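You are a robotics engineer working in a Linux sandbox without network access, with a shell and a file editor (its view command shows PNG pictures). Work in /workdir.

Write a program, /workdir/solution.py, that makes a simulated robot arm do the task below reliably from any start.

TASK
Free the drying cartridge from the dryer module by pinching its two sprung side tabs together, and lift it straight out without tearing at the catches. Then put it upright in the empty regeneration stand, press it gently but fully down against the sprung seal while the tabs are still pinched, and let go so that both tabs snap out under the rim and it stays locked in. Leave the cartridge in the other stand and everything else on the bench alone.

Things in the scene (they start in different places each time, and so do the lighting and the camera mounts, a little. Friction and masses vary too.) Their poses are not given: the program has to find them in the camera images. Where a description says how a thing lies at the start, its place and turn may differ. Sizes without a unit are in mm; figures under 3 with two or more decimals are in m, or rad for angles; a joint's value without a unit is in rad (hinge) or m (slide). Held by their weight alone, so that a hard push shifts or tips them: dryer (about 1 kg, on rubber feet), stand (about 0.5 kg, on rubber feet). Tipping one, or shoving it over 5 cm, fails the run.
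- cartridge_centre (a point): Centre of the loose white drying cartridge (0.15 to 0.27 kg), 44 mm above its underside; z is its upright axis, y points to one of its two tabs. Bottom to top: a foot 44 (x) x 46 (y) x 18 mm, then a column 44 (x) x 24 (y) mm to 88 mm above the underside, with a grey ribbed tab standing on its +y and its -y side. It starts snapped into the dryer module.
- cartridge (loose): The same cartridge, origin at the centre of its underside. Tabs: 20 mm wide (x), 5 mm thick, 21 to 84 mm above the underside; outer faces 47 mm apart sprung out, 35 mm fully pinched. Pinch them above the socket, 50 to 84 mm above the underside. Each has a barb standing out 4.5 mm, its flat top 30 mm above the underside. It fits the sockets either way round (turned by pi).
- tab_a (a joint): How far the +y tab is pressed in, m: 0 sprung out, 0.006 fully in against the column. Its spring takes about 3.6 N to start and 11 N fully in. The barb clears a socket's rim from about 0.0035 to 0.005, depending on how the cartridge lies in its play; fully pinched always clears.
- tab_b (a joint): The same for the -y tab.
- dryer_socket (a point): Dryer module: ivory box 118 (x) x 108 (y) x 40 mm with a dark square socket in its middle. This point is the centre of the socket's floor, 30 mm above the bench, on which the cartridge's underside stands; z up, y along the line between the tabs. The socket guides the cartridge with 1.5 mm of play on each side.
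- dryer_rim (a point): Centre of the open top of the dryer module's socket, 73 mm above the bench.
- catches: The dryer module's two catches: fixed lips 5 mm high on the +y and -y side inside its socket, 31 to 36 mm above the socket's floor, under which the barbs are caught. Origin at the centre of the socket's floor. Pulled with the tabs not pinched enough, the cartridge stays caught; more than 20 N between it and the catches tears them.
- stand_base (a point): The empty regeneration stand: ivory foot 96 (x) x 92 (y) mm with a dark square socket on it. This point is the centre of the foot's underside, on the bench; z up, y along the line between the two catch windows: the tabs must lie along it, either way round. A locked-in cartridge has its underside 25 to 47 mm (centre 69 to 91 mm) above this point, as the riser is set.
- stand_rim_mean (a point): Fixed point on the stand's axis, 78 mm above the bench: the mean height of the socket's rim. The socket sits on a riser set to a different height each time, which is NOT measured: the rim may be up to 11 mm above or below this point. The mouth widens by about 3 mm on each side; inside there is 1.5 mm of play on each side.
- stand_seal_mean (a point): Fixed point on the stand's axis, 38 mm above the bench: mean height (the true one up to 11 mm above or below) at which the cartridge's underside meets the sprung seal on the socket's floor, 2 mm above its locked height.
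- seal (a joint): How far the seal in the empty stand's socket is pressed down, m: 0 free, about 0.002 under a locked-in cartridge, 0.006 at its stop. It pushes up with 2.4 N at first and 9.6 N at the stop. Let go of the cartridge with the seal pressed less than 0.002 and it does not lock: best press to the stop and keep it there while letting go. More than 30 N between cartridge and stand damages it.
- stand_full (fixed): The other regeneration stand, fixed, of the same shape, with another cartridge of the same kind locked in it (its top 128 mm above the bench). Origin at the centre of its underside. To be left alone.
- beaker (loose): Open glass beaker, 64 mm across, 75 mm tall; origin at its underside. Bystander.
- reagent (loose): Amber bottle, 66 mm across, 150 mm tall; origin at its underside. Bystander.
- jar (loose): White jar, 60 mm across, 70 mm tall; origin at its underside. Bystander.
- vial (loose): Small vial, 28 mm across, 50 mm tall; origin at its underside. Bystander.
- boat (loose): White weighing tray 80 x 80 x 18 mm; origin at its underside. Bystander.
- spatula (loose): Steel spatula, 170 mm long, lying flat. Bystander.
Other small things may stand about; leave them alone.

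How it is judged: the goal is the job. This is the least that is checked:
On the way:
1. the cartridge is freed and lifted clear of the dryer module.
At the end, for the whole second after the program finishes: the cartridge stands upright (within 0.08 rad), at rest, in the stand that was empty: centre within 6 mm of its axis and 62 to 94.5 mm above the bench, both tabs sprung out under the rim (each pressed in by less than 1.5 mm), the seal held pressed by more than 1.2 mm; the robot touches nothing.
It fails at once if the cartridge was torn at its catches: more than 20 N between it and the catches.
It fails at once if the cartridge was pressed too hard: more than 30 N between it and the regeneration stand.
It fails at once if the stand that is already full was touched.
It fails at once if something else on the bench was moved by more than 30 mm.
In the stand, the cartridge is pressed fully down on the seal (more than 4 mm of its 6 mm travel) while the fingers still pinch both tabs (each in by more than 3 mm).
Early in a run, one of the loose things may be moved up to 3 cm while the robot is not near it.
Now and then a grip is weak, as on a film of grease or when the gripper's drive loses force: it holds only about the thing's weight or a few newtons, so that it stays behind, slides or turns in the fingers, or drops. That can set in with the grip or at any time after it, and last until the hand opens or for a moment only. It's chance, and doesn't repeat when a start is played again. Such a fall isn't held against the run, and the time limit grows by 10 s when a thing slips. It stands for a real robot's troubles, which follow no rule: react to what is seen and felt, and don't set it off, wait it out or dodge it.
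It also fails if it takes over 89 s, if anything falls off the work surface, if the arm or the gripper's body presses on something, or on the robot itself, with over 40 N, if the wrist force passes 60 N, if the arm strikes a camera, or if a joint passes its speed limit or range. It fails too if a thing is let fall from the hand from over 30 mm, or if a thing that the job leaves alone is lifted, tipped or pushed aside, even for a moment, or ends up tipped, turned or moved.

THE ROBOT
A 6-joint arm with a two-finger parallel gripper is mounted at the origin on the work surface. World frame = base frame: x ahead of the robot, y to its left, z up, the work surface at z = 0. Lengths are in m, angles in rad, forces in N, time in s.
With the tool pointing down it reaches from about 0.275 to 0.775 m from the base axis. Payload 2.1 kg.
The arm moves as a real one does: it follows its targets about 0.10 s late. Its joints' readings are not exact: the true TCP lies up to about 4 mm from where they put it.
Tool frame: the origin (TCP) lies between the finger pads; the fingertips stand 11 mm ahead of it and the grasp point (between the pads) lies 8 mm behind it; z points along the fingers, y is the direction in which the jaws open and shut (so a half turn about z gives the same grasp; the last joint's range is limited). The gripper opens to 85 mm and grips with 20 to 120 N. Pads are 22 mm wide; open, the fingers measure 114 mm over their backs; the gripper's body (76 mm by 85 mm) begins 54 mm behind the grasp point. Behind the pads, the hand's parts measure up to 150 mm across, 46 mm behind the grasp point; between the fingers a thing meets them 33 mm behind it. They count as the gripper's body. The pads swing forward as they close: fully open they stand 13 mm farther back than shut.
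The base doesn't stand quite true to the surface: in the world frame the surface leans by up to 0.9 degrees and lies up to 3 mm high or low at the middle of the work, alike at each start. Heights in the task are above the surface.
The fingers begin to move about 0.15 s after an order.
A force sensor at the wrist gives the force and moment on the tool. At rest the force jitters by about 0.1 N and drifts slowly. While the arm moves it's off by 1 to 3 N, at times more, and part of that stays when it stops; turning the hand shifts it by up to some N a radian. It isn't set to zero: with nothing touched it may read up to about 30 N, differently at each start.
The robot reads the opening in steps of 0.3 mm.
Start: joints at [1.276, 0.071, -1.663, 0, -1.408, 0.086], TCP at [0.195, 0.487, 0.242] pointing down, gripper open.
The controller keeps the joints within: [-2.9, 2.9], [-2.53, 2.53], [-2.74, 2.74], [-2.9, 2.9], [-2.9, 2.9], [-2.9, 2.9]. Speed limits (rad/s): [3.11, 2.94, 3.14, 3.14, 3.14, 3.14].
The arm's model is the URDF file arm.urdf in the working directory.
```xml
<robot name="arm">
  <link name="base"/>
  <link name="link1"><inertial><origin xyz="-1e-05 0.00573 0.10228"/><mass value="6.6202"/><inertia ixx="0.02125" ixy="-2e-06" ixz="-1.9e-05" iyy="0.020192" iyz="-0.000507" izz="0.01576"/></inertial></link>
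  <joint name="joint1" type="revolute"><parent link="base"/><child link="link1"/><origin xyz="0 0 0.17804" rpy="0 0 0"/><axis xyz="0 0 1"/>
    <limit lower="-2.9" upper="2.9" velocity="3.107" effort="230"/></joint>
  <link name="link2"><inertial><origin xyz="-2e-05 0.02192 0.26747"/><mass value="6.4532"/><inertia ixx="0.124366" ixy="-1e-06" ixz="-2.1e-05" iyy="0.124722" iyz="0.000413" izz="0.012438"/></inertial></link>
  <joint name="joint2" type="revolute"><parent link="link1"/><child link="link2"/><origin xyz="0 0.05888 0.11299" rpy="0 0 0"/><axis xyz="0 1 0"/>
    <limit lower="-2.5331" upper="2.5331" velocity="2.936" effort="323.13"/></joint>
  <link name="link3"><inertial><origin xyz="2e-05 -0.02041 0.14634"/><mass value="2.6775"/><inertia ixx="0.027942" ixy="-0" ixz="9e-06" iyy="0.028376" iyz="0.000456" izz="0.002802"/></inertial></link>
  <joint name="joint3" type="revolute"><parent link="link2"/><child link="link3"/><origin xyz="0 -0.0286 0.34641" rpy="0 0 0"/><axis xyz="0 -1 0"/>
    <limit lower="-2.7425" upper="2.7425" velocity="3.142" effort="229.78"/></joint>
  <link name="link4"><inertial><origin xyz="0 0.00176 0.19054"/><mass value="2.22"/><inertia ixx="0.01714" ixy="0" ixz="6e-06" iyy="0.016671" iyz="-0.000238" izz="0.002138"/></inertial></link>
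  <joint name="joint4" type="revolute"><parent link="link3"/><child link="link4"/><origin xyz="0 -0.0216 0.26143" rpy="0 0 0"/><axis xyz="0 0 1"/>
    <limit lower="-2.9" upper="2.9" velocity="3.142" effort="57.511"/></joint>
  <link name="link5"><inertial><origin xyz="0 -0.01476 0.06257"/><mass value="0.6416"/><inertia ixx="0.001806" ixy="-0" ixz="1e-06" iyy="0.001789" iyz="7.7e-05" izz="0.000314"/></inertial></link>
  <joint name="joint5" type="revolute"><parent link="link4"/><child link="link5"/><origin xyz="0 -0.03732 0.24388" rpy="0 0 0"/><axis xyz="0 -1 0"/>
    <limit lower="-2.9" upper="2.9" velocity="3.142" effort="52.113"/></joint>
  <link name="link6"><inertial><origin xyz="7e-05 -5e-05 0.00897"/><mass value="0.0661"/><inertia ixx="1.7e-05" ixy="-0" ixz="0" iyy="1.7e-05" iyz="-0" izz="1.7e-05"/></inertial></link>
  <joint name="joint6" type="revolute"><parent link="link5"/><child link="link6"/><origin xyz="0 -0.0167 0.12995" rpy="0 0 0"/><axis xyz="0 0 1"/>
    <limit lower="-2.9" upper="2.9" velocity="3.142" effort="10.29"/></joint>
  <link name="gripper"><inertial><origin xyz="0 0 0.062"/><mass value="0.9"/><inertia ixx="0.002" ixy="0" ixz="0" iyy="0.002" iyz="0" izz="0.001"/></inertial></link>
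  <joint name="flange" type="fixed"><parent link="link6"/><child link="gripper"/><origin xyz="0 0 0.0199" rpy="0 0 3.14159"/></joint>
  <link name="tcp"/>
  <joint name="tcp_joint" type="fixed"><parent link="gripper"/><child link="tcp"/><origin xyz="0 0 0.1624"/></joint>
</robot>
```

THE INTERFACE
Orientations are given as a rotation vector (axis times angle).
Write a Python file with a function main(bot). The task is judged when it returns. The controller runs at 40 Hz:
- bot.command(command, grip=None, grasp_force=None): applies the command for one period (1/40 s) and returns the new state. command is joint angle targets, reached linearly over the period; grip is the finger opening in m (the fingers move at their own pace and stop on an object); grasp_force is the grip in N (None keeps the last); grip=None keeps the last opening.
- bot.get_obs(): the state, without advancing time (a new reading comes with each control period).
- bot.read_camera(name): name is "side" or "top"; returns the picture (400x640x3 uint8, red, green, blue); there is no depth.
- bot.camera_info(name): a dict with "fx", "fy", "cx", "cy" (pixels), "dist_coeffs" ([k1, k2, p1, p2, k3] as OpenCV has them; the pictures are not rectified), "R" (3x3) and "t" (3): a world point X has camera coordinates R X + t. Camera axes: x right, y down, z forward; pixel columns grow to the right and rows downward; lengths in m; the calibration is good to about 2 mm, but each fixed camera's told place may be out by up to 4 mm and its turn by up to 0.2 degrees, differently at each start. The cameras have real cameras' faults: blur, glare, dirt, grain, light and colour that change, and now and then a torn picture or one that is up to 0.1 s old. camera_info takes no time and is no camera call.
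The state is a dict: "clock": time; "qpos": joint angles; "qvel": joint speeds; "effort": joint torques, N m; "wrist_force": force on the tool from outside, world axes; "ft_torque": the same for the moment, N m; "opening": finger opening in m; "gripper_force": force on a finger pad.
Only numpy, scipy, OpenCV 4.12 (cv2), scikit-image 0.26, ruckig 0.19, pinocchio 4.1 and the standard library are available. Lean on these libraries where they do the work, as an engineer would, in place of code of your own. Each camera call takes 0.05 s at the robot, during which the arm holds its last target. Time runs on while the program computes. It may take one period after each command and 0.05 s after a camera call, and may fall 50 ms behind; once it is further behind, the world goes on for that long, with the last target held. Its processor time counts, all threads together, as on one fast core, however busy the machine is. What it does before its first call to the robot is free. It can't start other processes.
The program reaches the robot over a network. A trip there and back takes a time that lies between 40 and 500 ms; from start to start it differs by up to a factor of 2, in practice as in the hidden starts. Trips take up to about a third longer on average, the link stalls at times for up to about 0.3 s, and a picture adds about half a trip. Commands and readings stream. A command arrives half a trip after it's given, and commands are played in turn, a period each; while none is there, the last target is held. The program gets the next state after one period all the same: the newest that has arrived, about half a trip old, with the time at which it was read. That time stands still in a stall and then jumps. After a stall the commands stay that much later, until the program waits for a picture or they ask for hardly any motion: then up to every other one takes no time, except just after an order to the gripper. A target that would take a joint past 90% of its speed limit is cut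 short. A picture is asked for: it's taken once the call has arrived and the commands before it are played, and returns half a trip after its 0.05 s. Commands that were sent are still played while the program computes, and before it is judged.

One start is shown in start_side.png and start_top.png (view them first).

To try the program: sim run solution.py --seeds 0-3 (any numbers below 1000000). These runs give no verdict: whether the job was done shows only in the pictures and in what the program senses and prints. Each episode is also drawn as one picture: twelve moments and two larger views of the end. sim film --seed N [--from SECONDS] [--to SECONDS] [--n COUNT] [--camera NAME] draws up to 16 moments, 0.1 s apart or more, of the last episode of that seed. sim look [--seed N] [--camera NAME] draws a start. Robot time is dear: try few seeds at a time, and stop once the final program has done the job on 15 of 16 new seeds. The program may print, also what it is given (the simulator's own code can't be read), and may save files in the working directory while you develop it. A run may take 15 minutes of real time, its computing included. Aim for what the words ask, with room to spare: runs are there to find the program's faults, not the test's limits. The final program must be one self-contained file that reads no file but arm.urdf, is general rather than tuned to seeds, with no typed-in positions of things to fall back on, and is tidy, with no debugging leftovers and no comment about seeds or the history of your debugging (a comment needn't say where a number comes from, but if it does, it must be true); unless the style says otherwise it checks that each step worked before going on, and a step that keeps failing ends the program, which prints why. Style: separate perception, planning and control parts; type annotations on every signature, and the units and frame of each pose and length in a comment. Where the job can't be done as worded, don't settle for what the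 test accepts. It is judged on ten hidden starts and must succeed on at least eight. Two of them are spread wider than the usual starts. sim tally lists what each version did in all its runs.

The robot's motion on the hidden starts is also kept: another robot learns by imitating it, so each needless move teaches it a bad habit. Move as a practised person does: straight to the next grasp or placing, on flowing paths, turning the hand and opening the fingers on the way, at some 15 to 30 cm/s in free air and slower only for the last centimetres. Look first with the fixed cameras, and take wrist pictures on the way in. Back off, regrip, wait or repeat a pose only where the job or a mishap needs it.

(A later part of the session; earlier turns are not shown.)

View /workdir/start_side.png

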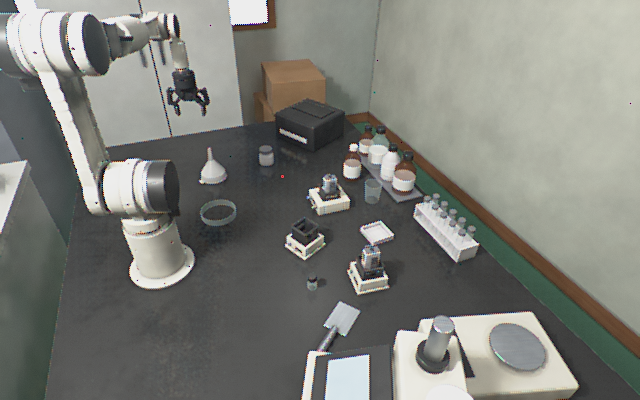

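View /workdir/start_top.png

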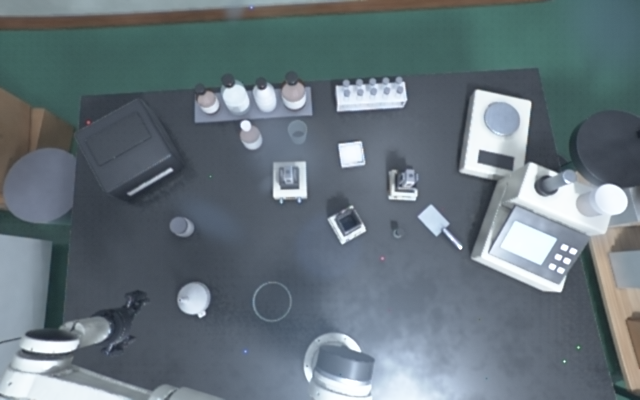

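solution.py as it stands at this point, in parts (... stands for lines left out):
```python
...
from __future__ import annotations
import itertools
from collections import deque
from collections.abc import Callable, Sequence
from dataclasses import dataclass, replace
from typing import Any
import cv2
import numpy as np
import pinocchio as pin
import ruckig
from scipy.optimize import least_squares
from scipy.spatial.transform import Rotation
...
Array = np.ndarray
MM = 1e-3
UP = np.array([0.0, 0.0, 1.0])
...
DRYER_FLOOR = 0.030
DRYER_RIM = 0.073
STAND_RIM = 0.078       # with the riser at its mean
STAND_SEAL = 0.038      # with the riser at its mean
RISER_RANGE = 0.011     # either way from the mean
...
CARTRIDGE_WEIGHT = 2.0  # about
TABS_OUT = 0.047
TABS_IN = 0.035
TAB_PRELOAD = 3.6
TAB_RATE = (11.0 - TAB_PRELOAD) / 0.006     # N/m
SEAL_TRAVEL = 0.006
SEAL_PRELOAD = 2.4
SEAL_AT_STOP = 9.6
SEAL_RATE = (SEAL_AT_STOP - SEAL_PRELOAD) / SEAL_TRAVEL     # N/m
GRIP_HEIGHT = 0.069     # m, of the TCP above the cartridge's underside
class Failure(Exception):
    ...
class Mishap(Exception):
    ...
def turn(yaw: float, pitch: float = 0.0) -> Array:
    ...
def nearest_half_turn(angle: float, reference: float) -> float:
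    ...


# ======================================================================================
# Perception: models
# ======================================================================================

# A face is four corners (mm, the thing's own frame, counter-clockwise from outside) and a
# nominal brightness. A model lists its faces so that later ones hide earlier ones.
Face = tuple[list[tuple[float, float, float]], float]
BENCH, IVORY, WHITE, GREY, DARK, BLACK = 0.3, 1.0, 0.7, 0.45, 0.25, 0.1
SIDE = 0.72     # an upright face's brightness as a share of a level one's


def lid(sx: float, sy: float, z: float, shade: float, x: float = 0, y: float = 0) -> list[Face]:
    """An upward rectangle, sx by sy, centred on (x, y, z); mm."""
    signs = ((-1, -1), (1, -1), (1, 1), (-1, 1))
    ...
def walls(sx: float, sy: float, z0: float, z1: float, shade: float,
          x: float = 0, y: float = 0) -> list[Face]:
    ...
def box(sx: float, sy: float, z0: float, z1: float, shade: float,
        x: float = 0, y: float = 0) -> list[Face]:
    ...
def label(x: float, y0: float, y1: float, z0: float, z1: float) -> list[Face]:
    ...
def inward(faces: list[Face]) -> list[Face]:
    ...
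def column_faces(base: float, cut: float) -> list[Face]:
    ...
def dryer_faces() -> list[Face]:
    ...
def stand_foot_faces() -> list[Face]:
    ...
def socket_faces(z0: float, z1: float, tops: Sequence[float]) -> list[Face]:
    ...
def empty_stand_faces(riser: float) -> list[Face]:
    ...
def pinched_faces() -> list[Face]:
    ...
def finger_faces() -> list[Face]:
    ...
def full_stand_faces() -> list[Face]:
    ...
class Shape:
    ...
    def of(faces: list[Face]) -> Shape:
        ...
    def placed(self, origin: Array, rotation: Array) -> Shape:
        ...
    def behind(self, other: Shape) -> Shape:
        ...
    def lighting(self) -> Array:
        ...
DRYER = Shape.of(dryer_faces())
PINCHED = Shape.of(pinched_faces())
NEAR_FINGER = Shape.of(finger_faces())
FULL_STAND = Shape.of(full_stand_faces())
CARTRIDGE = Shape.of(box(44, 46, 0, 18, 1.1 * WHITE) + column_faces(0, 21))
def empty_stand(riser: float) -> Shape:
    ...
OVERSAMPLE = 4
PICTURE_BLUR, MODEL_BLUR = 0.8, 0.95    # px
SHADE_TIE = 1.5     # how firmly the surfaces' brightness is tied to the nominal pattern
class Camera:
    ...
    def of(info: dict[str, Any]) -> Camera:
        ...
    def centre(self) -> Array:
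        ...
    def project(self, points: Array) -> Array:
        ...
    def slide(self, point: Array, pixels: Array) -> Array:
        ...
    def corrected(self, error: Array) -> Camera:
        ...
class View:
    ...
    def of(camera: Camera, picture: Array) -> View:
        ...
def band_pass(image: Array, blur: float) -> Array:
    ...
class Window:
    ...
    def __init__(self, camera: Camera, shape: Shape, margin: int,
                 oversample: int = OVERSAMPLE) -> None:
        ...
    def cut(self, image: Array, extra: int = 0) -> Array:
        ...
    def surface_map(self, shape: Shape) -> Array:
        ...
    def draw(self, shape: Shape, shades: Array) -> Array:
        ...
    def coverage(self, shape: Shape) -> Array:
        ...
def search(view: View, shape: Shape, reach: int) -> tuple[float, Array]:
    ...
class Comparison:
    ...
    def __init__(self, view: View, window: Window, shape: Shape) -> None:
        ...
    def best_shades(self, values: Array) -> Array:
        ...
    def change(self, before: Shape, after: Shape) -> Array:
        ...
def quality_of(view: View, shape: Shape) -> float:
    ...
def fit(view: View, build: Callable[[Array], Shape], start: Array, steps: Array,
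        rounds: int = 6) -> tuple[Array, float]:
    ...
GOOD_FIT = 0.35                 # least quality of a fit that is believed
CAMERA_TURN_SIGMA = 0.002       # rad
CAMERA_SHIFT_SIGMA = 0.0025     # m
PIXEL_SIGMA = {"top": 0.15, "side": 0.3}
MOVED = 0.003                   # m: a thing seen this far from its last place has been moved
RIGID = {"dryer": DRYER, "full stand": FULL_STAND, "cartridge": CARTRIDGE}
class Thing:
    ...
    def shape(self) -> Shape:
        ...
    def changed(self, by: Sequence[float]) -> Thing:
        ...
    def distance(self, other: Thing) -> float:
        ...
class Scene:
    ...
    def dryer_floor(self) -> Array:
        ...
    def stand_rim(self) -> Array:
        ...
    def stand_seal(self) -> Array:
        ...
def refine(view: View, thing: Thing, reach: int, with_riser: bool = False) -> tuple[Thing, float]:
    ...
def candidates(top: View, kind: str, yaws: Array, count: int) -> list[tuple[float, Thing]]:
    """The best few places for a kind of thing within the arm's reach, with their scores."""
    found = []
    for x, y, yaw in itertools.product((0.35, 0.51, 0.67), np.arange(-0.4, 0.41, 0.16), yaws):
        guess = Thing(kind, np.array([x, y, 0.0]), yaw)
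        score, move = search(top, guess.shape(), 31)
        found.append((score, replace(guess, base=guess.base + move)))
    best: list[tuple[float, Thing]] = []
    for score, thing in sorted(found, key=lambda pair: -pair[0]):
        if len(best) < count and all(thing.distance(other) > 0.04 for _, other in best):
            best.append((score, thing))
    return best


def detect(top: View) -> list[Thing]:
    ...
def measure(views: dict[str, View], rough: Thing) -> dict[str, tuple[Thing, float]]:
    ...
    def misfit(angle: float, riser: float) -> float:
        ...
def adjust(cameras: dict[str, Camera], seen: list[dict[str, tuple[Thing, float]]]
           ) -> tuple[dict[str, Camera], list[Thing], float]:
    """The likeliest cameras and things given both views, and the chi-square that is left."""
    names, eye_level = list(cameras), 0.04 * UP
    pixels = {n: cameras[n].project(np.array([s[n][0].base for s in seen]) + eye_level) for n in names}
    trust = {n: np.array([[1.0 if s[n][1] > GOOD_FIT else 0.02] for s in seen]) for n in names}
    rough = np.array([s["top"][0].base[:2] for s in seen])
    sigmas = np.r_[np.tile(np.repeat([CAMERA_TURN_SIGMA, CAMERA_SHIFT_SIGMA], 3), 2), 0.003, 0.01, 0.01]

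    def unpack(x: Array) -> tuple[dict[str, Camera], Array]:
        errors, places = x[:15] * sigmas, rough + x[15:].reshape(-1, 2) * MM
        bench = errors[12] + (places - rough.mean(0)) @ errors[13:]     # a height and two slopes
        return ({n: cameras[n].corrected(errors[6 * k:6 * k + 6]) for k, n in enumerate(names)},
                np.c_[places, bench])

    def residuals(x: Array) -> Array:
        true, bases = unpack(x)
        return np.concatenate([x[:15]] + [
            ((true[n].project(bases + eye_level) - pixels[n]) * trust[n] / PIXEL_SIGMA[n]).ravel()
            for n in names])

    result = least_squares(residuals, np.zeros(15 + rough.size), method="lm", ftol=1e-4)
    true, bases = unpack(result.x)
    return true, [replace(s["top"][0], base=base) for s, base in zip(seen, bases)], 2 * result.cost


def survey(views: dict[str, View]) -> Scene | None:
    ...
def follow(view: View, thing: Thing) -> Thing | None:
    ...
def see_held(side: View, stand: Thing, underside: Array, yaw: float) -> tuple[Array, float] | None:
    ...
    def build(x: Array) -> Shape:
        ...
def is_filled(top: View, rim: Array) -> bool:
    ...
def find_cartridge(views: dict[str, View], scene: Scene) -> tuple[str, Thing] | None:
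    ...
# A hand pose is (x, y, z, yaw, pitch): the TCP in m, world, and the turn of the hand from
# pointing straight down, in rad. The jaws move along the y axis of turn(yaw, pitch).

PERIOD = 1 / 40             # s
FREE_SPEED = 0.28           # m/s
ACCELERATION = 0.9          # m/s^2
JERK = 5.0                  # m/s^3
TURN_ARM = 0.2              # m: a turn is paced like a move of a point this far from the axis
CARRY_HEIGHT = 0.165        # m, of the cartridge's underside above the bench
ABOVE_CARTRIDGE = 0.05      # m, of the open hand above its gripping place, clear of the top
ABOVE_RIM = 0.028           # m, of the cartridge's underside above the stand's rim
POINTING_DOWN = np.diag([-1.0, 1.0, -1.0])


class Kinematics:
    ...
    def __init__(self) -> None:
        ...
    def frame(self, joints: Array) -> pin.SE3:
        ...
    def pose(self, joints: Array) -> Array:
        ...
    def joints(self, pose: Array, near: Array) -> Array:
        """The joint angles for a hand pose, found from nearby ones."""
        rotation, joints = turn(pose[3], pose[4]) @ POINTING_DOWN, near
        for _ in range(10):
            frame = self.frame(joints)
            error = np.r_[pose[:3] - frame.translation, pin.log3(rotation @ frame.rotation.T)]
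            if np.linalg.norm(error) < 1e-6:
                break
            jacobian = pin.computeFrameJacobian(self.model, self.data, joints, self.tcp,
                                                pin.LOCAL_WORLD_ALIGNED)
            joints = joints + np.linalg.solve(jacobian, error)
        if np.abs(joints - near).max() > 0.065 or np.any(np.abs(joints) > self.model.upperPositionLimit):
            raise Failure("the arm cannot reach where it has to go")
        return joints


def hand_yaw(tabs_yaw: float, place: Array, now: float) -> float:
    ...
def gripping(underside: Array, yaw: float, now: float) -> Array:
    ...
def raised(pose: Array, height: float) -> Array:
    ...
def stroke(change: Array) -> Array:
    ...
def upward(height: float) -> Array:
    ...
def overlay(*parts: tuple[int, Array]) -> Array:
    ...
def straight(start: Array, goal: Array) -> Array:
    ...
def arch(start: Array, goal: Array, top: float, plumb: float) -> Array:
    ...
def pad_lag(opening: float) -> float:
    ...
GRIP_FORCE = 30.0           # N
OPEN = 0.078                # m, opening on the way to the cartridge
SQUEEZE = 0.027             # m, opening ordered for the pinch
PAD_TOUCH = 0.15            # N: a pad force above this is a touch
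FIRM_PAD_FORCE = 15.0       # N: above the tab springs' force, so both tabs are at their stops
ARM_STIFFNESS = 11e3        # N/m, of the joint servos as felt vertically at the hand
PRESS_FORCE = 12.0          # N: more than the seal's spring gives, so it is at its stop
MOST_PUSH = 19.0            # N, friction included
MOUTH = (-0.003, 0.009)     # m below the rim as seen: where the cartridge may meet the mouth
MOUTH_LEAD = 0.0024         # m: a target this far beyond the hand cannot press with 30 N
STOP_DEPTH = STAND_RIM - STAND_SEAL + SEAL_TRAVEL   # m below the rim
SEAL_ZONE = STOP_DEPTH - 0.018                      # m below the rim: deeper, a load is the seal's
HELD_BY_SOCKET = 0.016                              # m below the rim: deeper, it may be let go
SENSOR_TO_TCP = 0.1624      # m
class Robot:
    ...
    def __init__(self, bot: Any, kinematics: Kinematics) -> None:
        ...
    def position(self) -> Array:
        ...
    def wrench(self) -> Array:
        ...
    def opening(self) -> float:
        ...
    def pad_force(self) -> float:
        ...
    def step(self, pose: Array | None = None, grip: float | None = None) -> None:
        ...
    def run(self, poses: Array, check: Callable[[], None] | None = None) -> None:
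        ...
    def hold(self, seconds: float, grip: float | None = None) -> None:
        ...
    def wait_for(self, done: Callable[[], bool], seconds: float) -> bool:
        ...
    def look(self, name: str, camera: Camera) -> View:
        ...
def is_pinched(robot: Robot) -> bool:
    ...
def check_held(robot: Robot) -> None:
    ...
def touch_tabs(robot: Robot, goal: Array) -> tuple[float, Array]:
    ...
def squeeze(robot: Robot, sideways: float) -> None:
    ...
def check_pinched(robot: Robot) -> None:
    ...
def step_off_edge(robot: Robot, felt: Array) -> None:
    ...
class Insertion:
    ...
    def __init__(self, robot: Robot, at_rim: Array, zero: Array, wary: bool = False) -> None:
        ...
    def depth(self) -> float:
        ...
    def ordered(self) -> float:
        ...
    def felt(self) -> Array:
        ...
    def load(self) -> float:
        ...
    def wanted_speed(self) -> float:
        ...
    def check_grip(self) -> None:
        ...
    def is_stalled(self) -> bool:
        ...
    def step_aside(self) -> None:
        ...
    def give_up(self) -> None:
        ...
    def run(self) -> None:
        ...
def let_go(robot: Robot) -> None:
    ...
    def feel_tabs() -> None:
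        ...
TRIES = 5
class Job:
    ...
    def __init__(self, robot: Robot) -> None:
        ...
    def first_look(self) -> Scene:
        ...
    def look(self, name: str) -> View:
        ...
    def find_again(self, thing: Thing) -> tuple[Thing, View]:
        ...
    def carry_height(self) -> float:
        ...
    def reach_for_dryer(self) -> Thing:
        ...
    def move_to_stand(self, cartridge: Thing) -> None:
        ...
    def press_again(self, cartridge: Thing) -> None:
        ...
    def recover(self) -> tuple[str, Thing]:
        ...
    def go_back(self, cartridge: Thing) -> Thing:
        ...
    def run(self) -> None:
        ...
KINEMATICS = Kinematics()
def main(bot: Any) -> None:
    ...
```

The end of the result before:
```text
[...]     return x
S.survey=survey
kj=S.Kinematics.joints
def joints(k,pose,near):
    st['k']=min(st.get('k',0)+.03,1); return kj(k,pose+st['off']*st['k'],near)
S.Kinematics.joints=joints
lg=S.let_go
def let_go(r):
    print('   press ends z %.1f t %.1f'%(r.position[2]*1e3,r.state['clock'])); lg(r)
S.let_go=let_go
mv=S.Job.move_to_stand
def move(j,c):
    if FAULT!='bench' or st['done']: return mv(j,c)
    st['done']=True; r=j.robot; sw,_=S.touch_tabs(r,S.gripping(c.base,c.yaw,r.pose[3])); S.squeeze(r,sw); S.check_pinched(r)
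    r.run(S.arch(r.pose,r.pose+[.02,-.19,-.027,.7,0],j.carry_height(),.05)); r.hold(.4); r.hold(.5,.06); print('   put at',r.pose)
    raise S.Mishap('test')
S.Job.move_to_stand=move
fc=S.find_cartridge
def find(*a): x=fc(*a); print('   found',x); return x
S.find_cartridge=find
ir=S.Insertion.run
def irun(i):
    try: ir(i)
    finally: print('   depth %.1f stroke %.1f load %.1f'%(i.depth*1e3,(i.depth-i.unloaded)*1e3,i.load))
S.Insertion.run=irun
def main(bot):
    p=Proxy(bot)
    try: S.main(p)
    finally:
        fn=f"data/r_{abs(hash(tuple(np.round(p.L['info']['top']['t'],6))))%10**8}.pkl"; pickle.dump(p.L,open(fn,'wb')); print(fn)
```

```bash
cd /workdir && python3 - <<'E'
import re
def sub(f,a,b):
    s=open(f).read(); assert s.count(a)==1,(f,a,s.count(a)); open(f,'w').write(s.replace(a,b))
sub('parts/b_models.py',"# nominal brightness. A model lists its faces so that later ones hide earlier ones.\n",
"# nominal brightness. A model lists its faces so that later ones hide earlier ones.\n# Sizes that the task does not give were measured in the cameras' pictures.\n")
sub('parts/d_scene.py','''    """The best few places for a kind of thing within the arm's reach, with their scores."""
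''','''    """The best few places for a kind of thing, at any of the yaws (rad), with their scores.

    The bench ahead of the robot is searched in overlapping tiles, centred on x and y (m, world).
    """
''')
sub('parts/d_scene.py',"    sigmas = np.r_[np.tile(","    # Unknowns: each camera's turn and shift, the bench's height (m) and two slopes, then the places.\n    sigmas = np.r_[np.tile(")
sub('parts/d_scene.py',"@ errors[13:]     # a height and two slopes","@ errors[13:]")
sub('parts/e_plan.py',"        if np.abs(joints - near).max() > 0.065 or np.any(np.abs(joints) > self.model.upperPositionLimit):",
"        too_fast = np.abs(joints - near).max() > JOINT_SPEED * PERIOD\n        if too_fast or np.any(np.abs(joints) > self.model.upperPositionLimit):")
sub('parts/e_plan.py',"TURN_ARM = 0.2 ","JOINT_SPEED = 2.6           # rad/s, under 90 % of every joint's limit\nTURN_ARM = 0.2 ")
E
cat parts/*.py > solution.py; python3 -m py_compile solution.py; awk 'length>110' solution.py; md5sum solution.py; sim run solution.py --seeds 48-51
```

```text
c6ae4c52bffc15814ab5d6f497eb537b  solution.py
seed 48: ran (18.62 s, 0.61 s of it while the program computed)
  peaks (forces smoothed over 0.04 s; joint_speed as a share of its limit): {'wrist_N': 15.35, 'joint_speed': 0.2}
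  printed:
    The cartridge is locked in the stand.
seed 49: ran (17.47 s, 0.47 s of it while the program computed)
  peaks (forces smoothed over 0.04 s; joint_speed as a share of its limit): {'wrist_N': 18.93, 'joint_speed': 0.19}
  printed:
    The cartridge is locked in the stand.
seed 50: ran (17.72 s, 0.59 s of it while the program computed)
  peaks (forces smoothed over 0.04 s; joint_speed as a share of its limit): {'wrist_N': 16.47, 'joint_speed': 0.18}
  printed:
    The cartridge is locked in the stand.
seed 51: ran (16.01 s, 0.58 s of it while the program computed)
  peaks (forces smoothed over 0.04 s; joint_speed as a share of its limit): {'wrist_N': 15.81, 'joint_speed': 0.3}
  printed:
    The cartridge is locked in the stand.
seed 48 drawn, picture: /workdir/pics/film_86_48.png
seed 49 drawn, picture: /workdir/pics/film_86_49.png
seed 50 drawn, picture: /workdir/pics/film_86_50.png
seed 51 drawn, picture: /workdir/pics/film_86_51.png
4 run
```

View /workdir/pics/film_86_48.png

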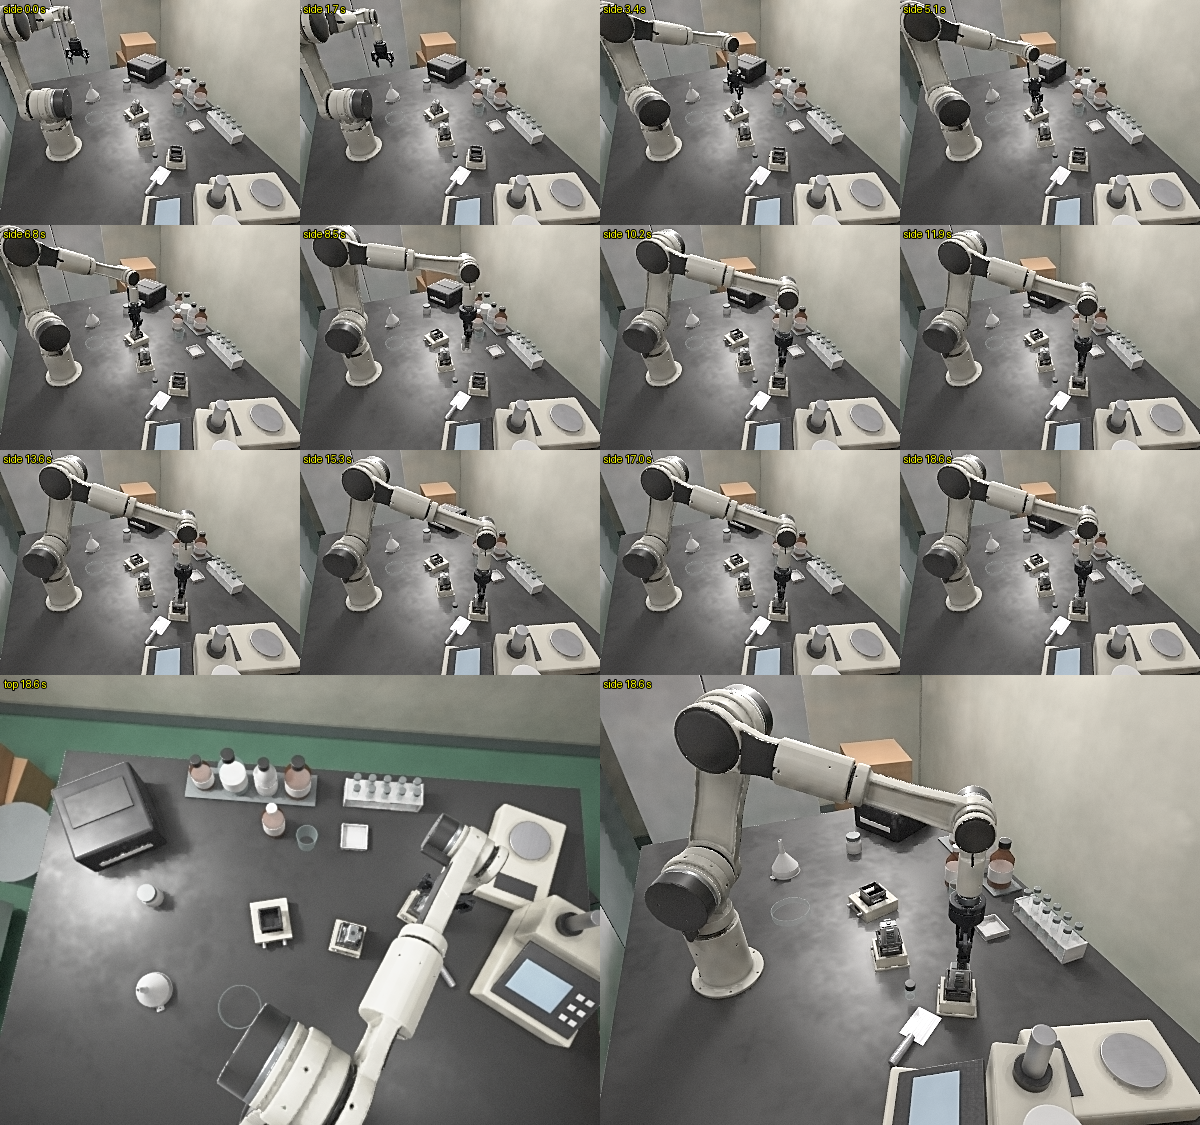

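```bash
cd /workdir && sim run solution.py --seeds 52-55 | grep -v drawn
```

```text
seed 52: ran (16.42 s, 0.54 s of it while the program computed)
  peaks (forces smoothed over 0.04 s; joint_speed as a share of its limit): {'wrist_N': 13.44, 'joint_speed': 0.48}
  printed:
    The cartridge is locked in the stand.
seed 53: ran (17.87 s, 0.62 s of it while the program computed)
  peaks (forces smoothed over 0.04 s; joint_speed as a share of its limit): {'wrist_N': 12.94, 'joint_speed': 0.17}
  printed:
    The cartridge is locked in the stand.
seed 54: ran (17.45 s, 0.57 s of it while the program computed)
  peaks (forces smoothed over 0.04 s; joint_speed as a share of its limit): {'wrist_N': 17.3, 'joint_speed': 0.24}
  printed:
    The cartridge is locked in the stand.
seed 55: ran (17.77 s, 0.58 s of it while the program computed)
  peaks (forces smoothed over 0.04 s; joint_speed as a share of its limit): {'wrist_N': 11.22, 'joint_speed': 0.25}
  printed:
    The cartridge is locked in the stand.
4 run
```

```bash
cd /workdir && sim run solution.py --seeds 56-59 | grep -v drawn
```

```text
seed 56: ran (18.12 s, 0.71 s of it while the program computed)
  peaks (forces smoothed over 0.04 s; joint_speed as a share of its limit): {'wrist_N': 14.82, 'joint_speed': 0.19}
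  printed:
    The cartridge is locked in the stand.
seed 57: ran (18.02 s, 0.69 s of it while the program computed)
  peaks (forces smoothed over 0.04 s; joint_speed as a share of its limit): {'wrist_N': 12.72, 'joint_speed': 0.21}
  printed:
    The cartridge is locked in the stand.
seed 58: ran (18.22 s, 0.59 s of it while the program computed)
  peaks (forces smoothed over 0.04 s; joint_speed as a share of its limit): {'wrist_N': 14.41, 'joint_speed': 0.25}
  printed:
    The cartridge is locked in the stand.
seed 59: ran (17.62 s, 0.68 s of it while the program computed)
  peaks (forces smoothed over 0.04 s; joint_speed as a share of its limit): {'wrist_N': 19.98, 'joint_speed': 0.26}
  printed:
    The cartridge is locked in the stand.
4 run
```

```bash
cd /workdir && sim run solution.py --seeds 60-63 | grep -v drawn; sim tally | tail -3; ls pics | grep -E '_(4[89]|5[0-9]|6[0-3])\.png'
```

```text
seed 60: ran (16.27 s, 0.53 s of it while the program computed)
  peaks (forces smoothed over 0.04 s; joint_speed as a share of its limit): {'wrist_N': 17.59, 'joint_speed': 0.36}
  printed:
    The cartridge is locked in the stand.
seed 61: ran (17.94 s, 0.6 s of it while the program computed)
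  peaks (forces smoothed over 0.04 s; joint_speed as a share of its limit): {'wrist_N': 18.62, 'joint_speed': 0.2}
  printed:
    The cartridge is locked in the stand.
seed 62: ran (17.19 s, 0.51 s of it while the program computed)
  peaks (forces smoothed over 0.04 s; joint_speed as a share of its limit): {'wrist_N': 16.63, 'joint_speed': 0.25}
  printed:
    The cartridge is locked in the stand.
seed 63: ran (19.59 s, 0.51 s of it while the program computed)
  peaks (forces smoothed over 0.04 s; joint_speed as a share of its limit): {'wrist_N': 17.06, 'joint_speed': 0.18}
  printed:
    The cartridge is locked in the stand.
4 run
version 21, dev/f_grease.py: 1 runs, on seeds 13; peak wrist force 26 N, highest fall 0 mm, largest shift of a thing to be left alone 0 mm
version 22, dev/f_miss.py: 1 runs, on seeds 24; peak wrist force 14 N, highest fall 0 mm, largest shift of a thing to be left alone 0 mm
version 23, solution.py as it stands: 16 runs, on seeds 48-63; peak wrist force 20 N, highest fall 0 mm, largest shift of a thing to be left alone 0 mm
film_86_48.png
film_86_49.png
film_86_50.png
film_86_51.png
film_90_52.png
film_90_53.png
film_90_54.png
film_90_55.png
film_94_56.png
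film_94_57.png
film_94_58.png
film_94_59.png
film_98_60.png
film_98_61.png
film_98_62.png
film_98_63.png
```

```bash
cd /workdir && python3 - <<'E'
import cv2,glob,numpy as np
for name,rng in(('a',range(48,56)),('b',range(56,64))):
    T=[]
    for s in rng:
        im=cv2.imread(glob.glob(f'pics/film_*_{s}.png')[0])[675:,600:]
        c=cv2.resize(im[150:390,200:440],None,fx=2,fy=2,interpolation=cv2.INTER_CUBIC)
        cv2.putText(c,str(s),(5,25),0,.8,(0,255,255),2); T.append(c)
    cv2.imwrite(f'/tmp/end_{name}.png',np.vstack([np.hstack(T[:4]),np.hstack(T[4:])]))
E
```

View /tmp/end_a.png

View /tmp/end_b.png

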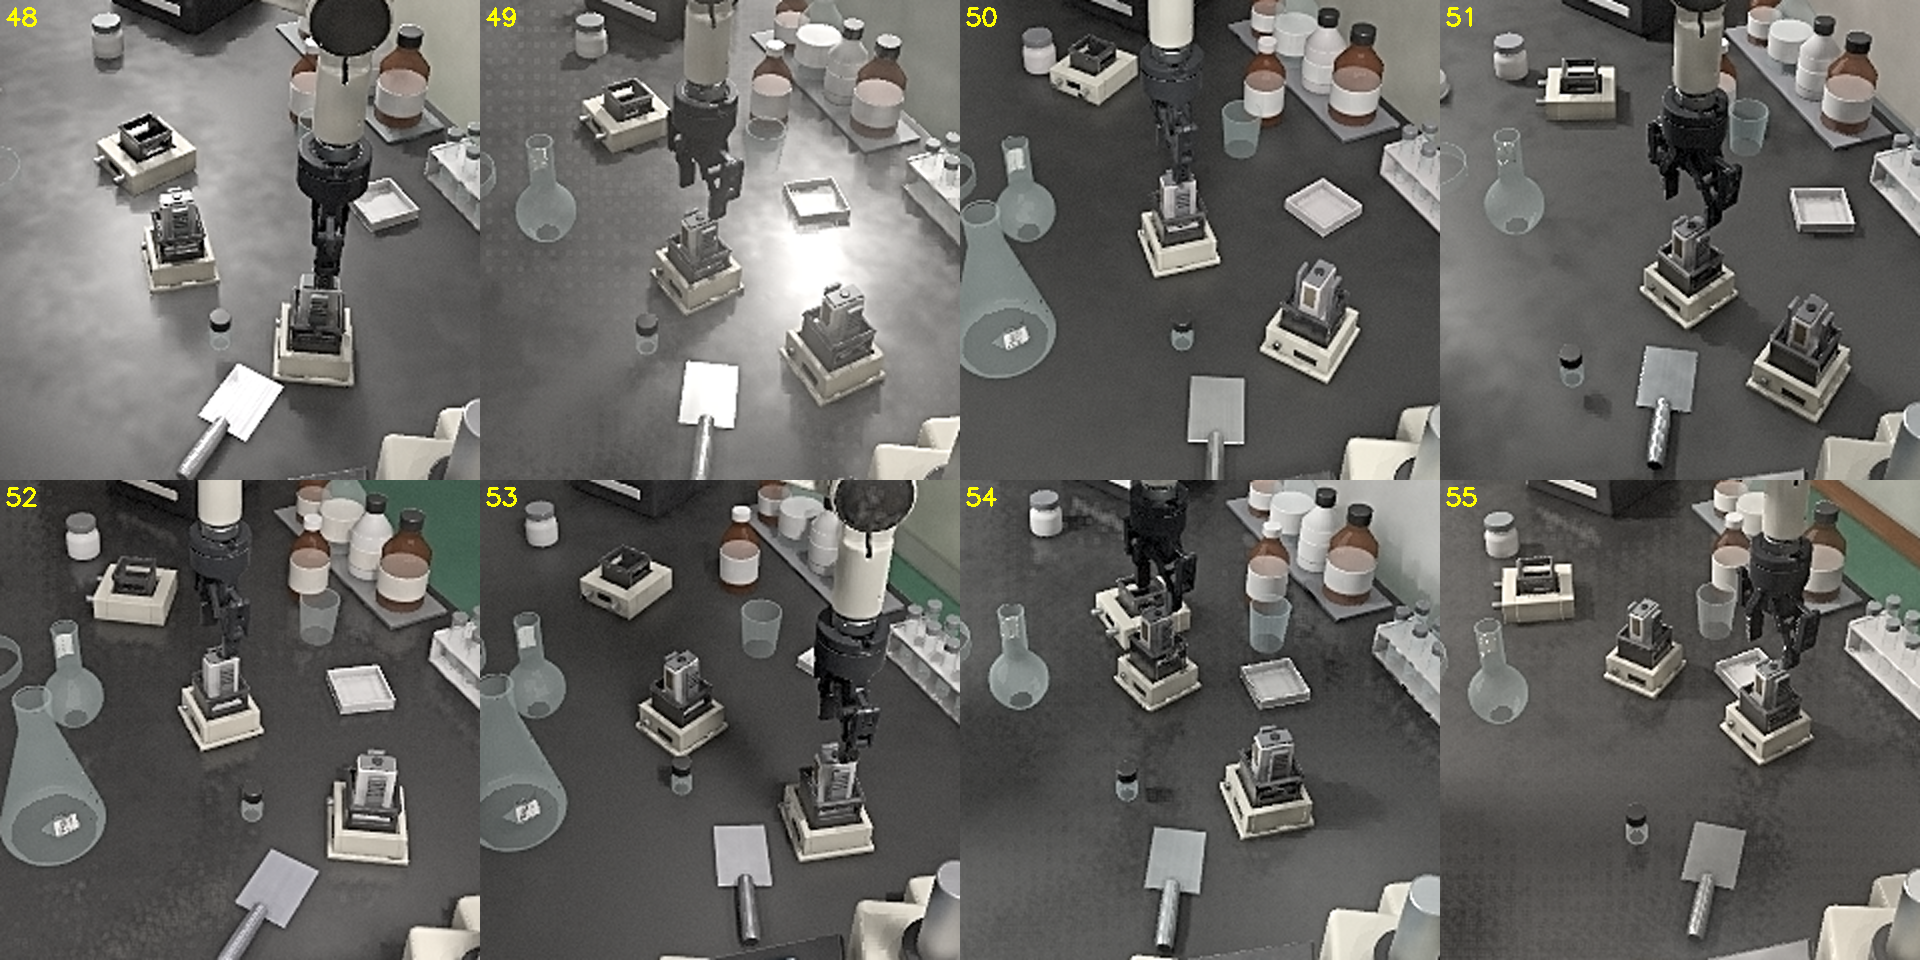

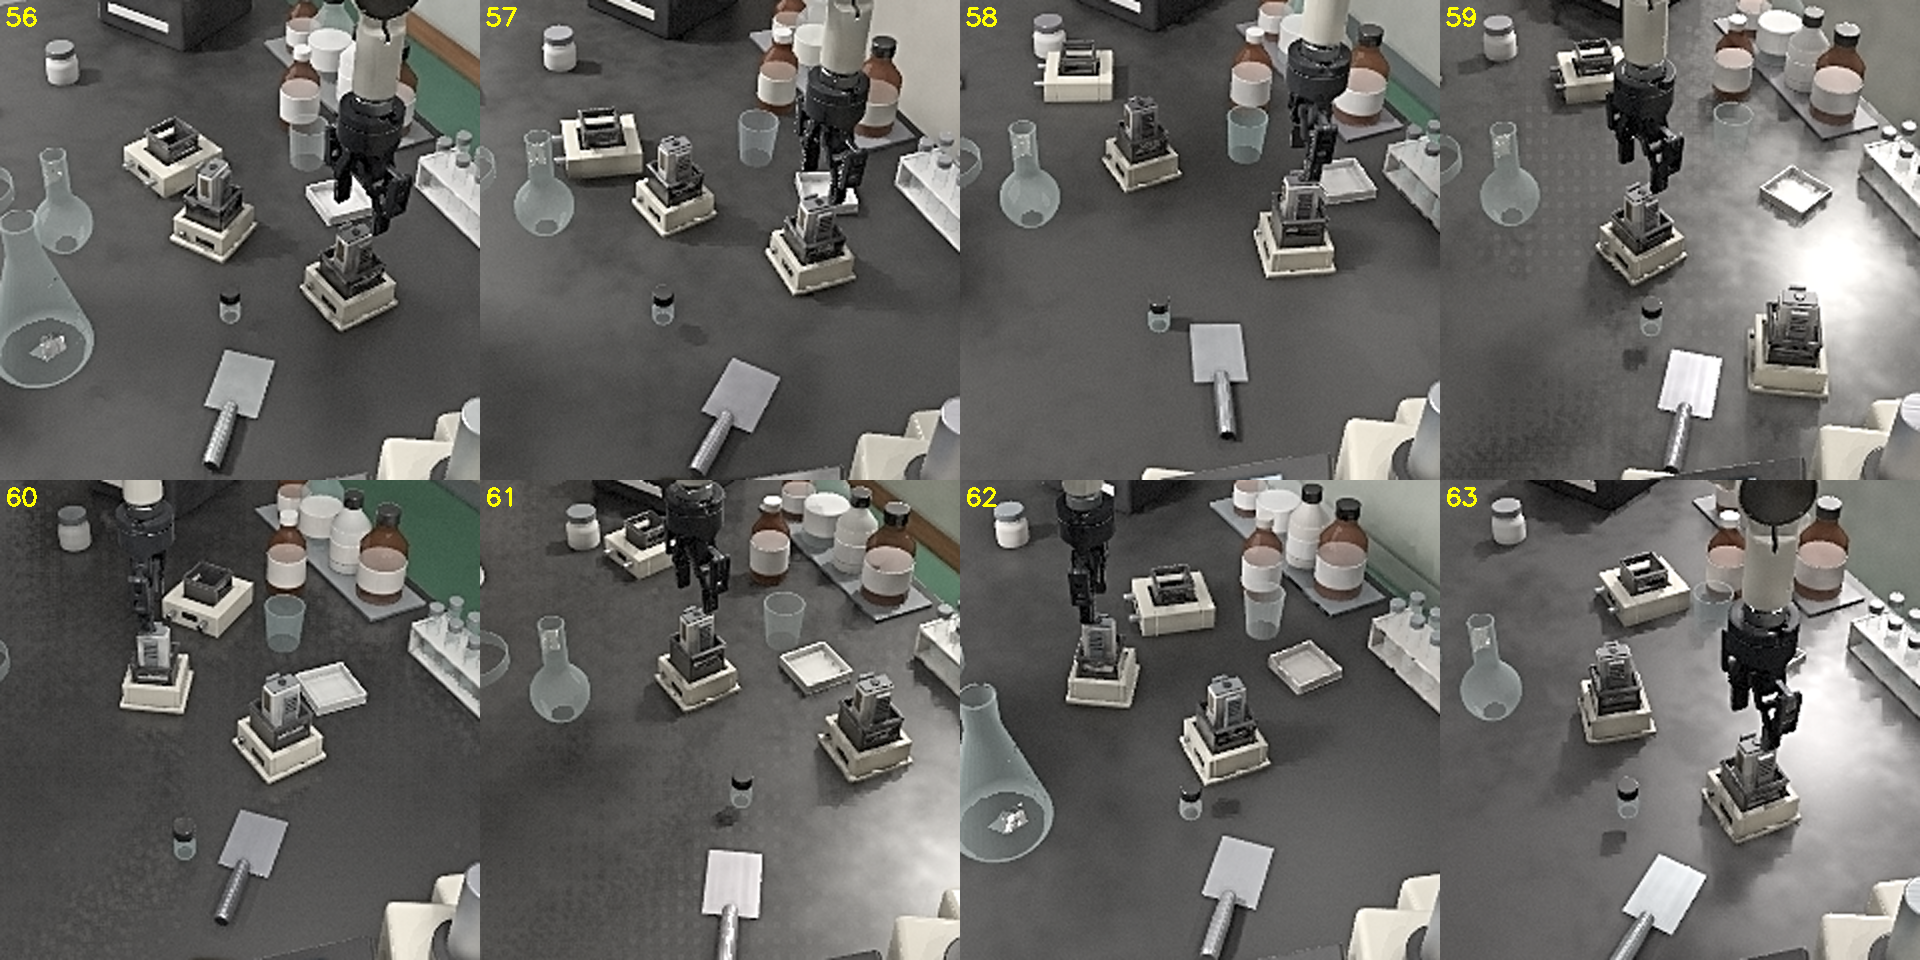

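```bash
cd /workdir && md5sum solution.py; grep -n -i 'seed\|debug\|open(' solution.py; grep -n 'print(' solution.py; sim tally | tail -1
```

```text
c6ae4c52bffc15814ab5d6f497eb537b  solution.py
1132:                print(f"Mishap: {mishap}.")
1142:        print("The cartridge is locked in the stand.")
1144:        print(f"Gave up: {failure}.")
version 23, solution.py as it stands: 16 runs, on seeds 48-63; peak wrist force 20 N, highest fall 0 mm, largest shift of a thing to be left alone 0 mm
```

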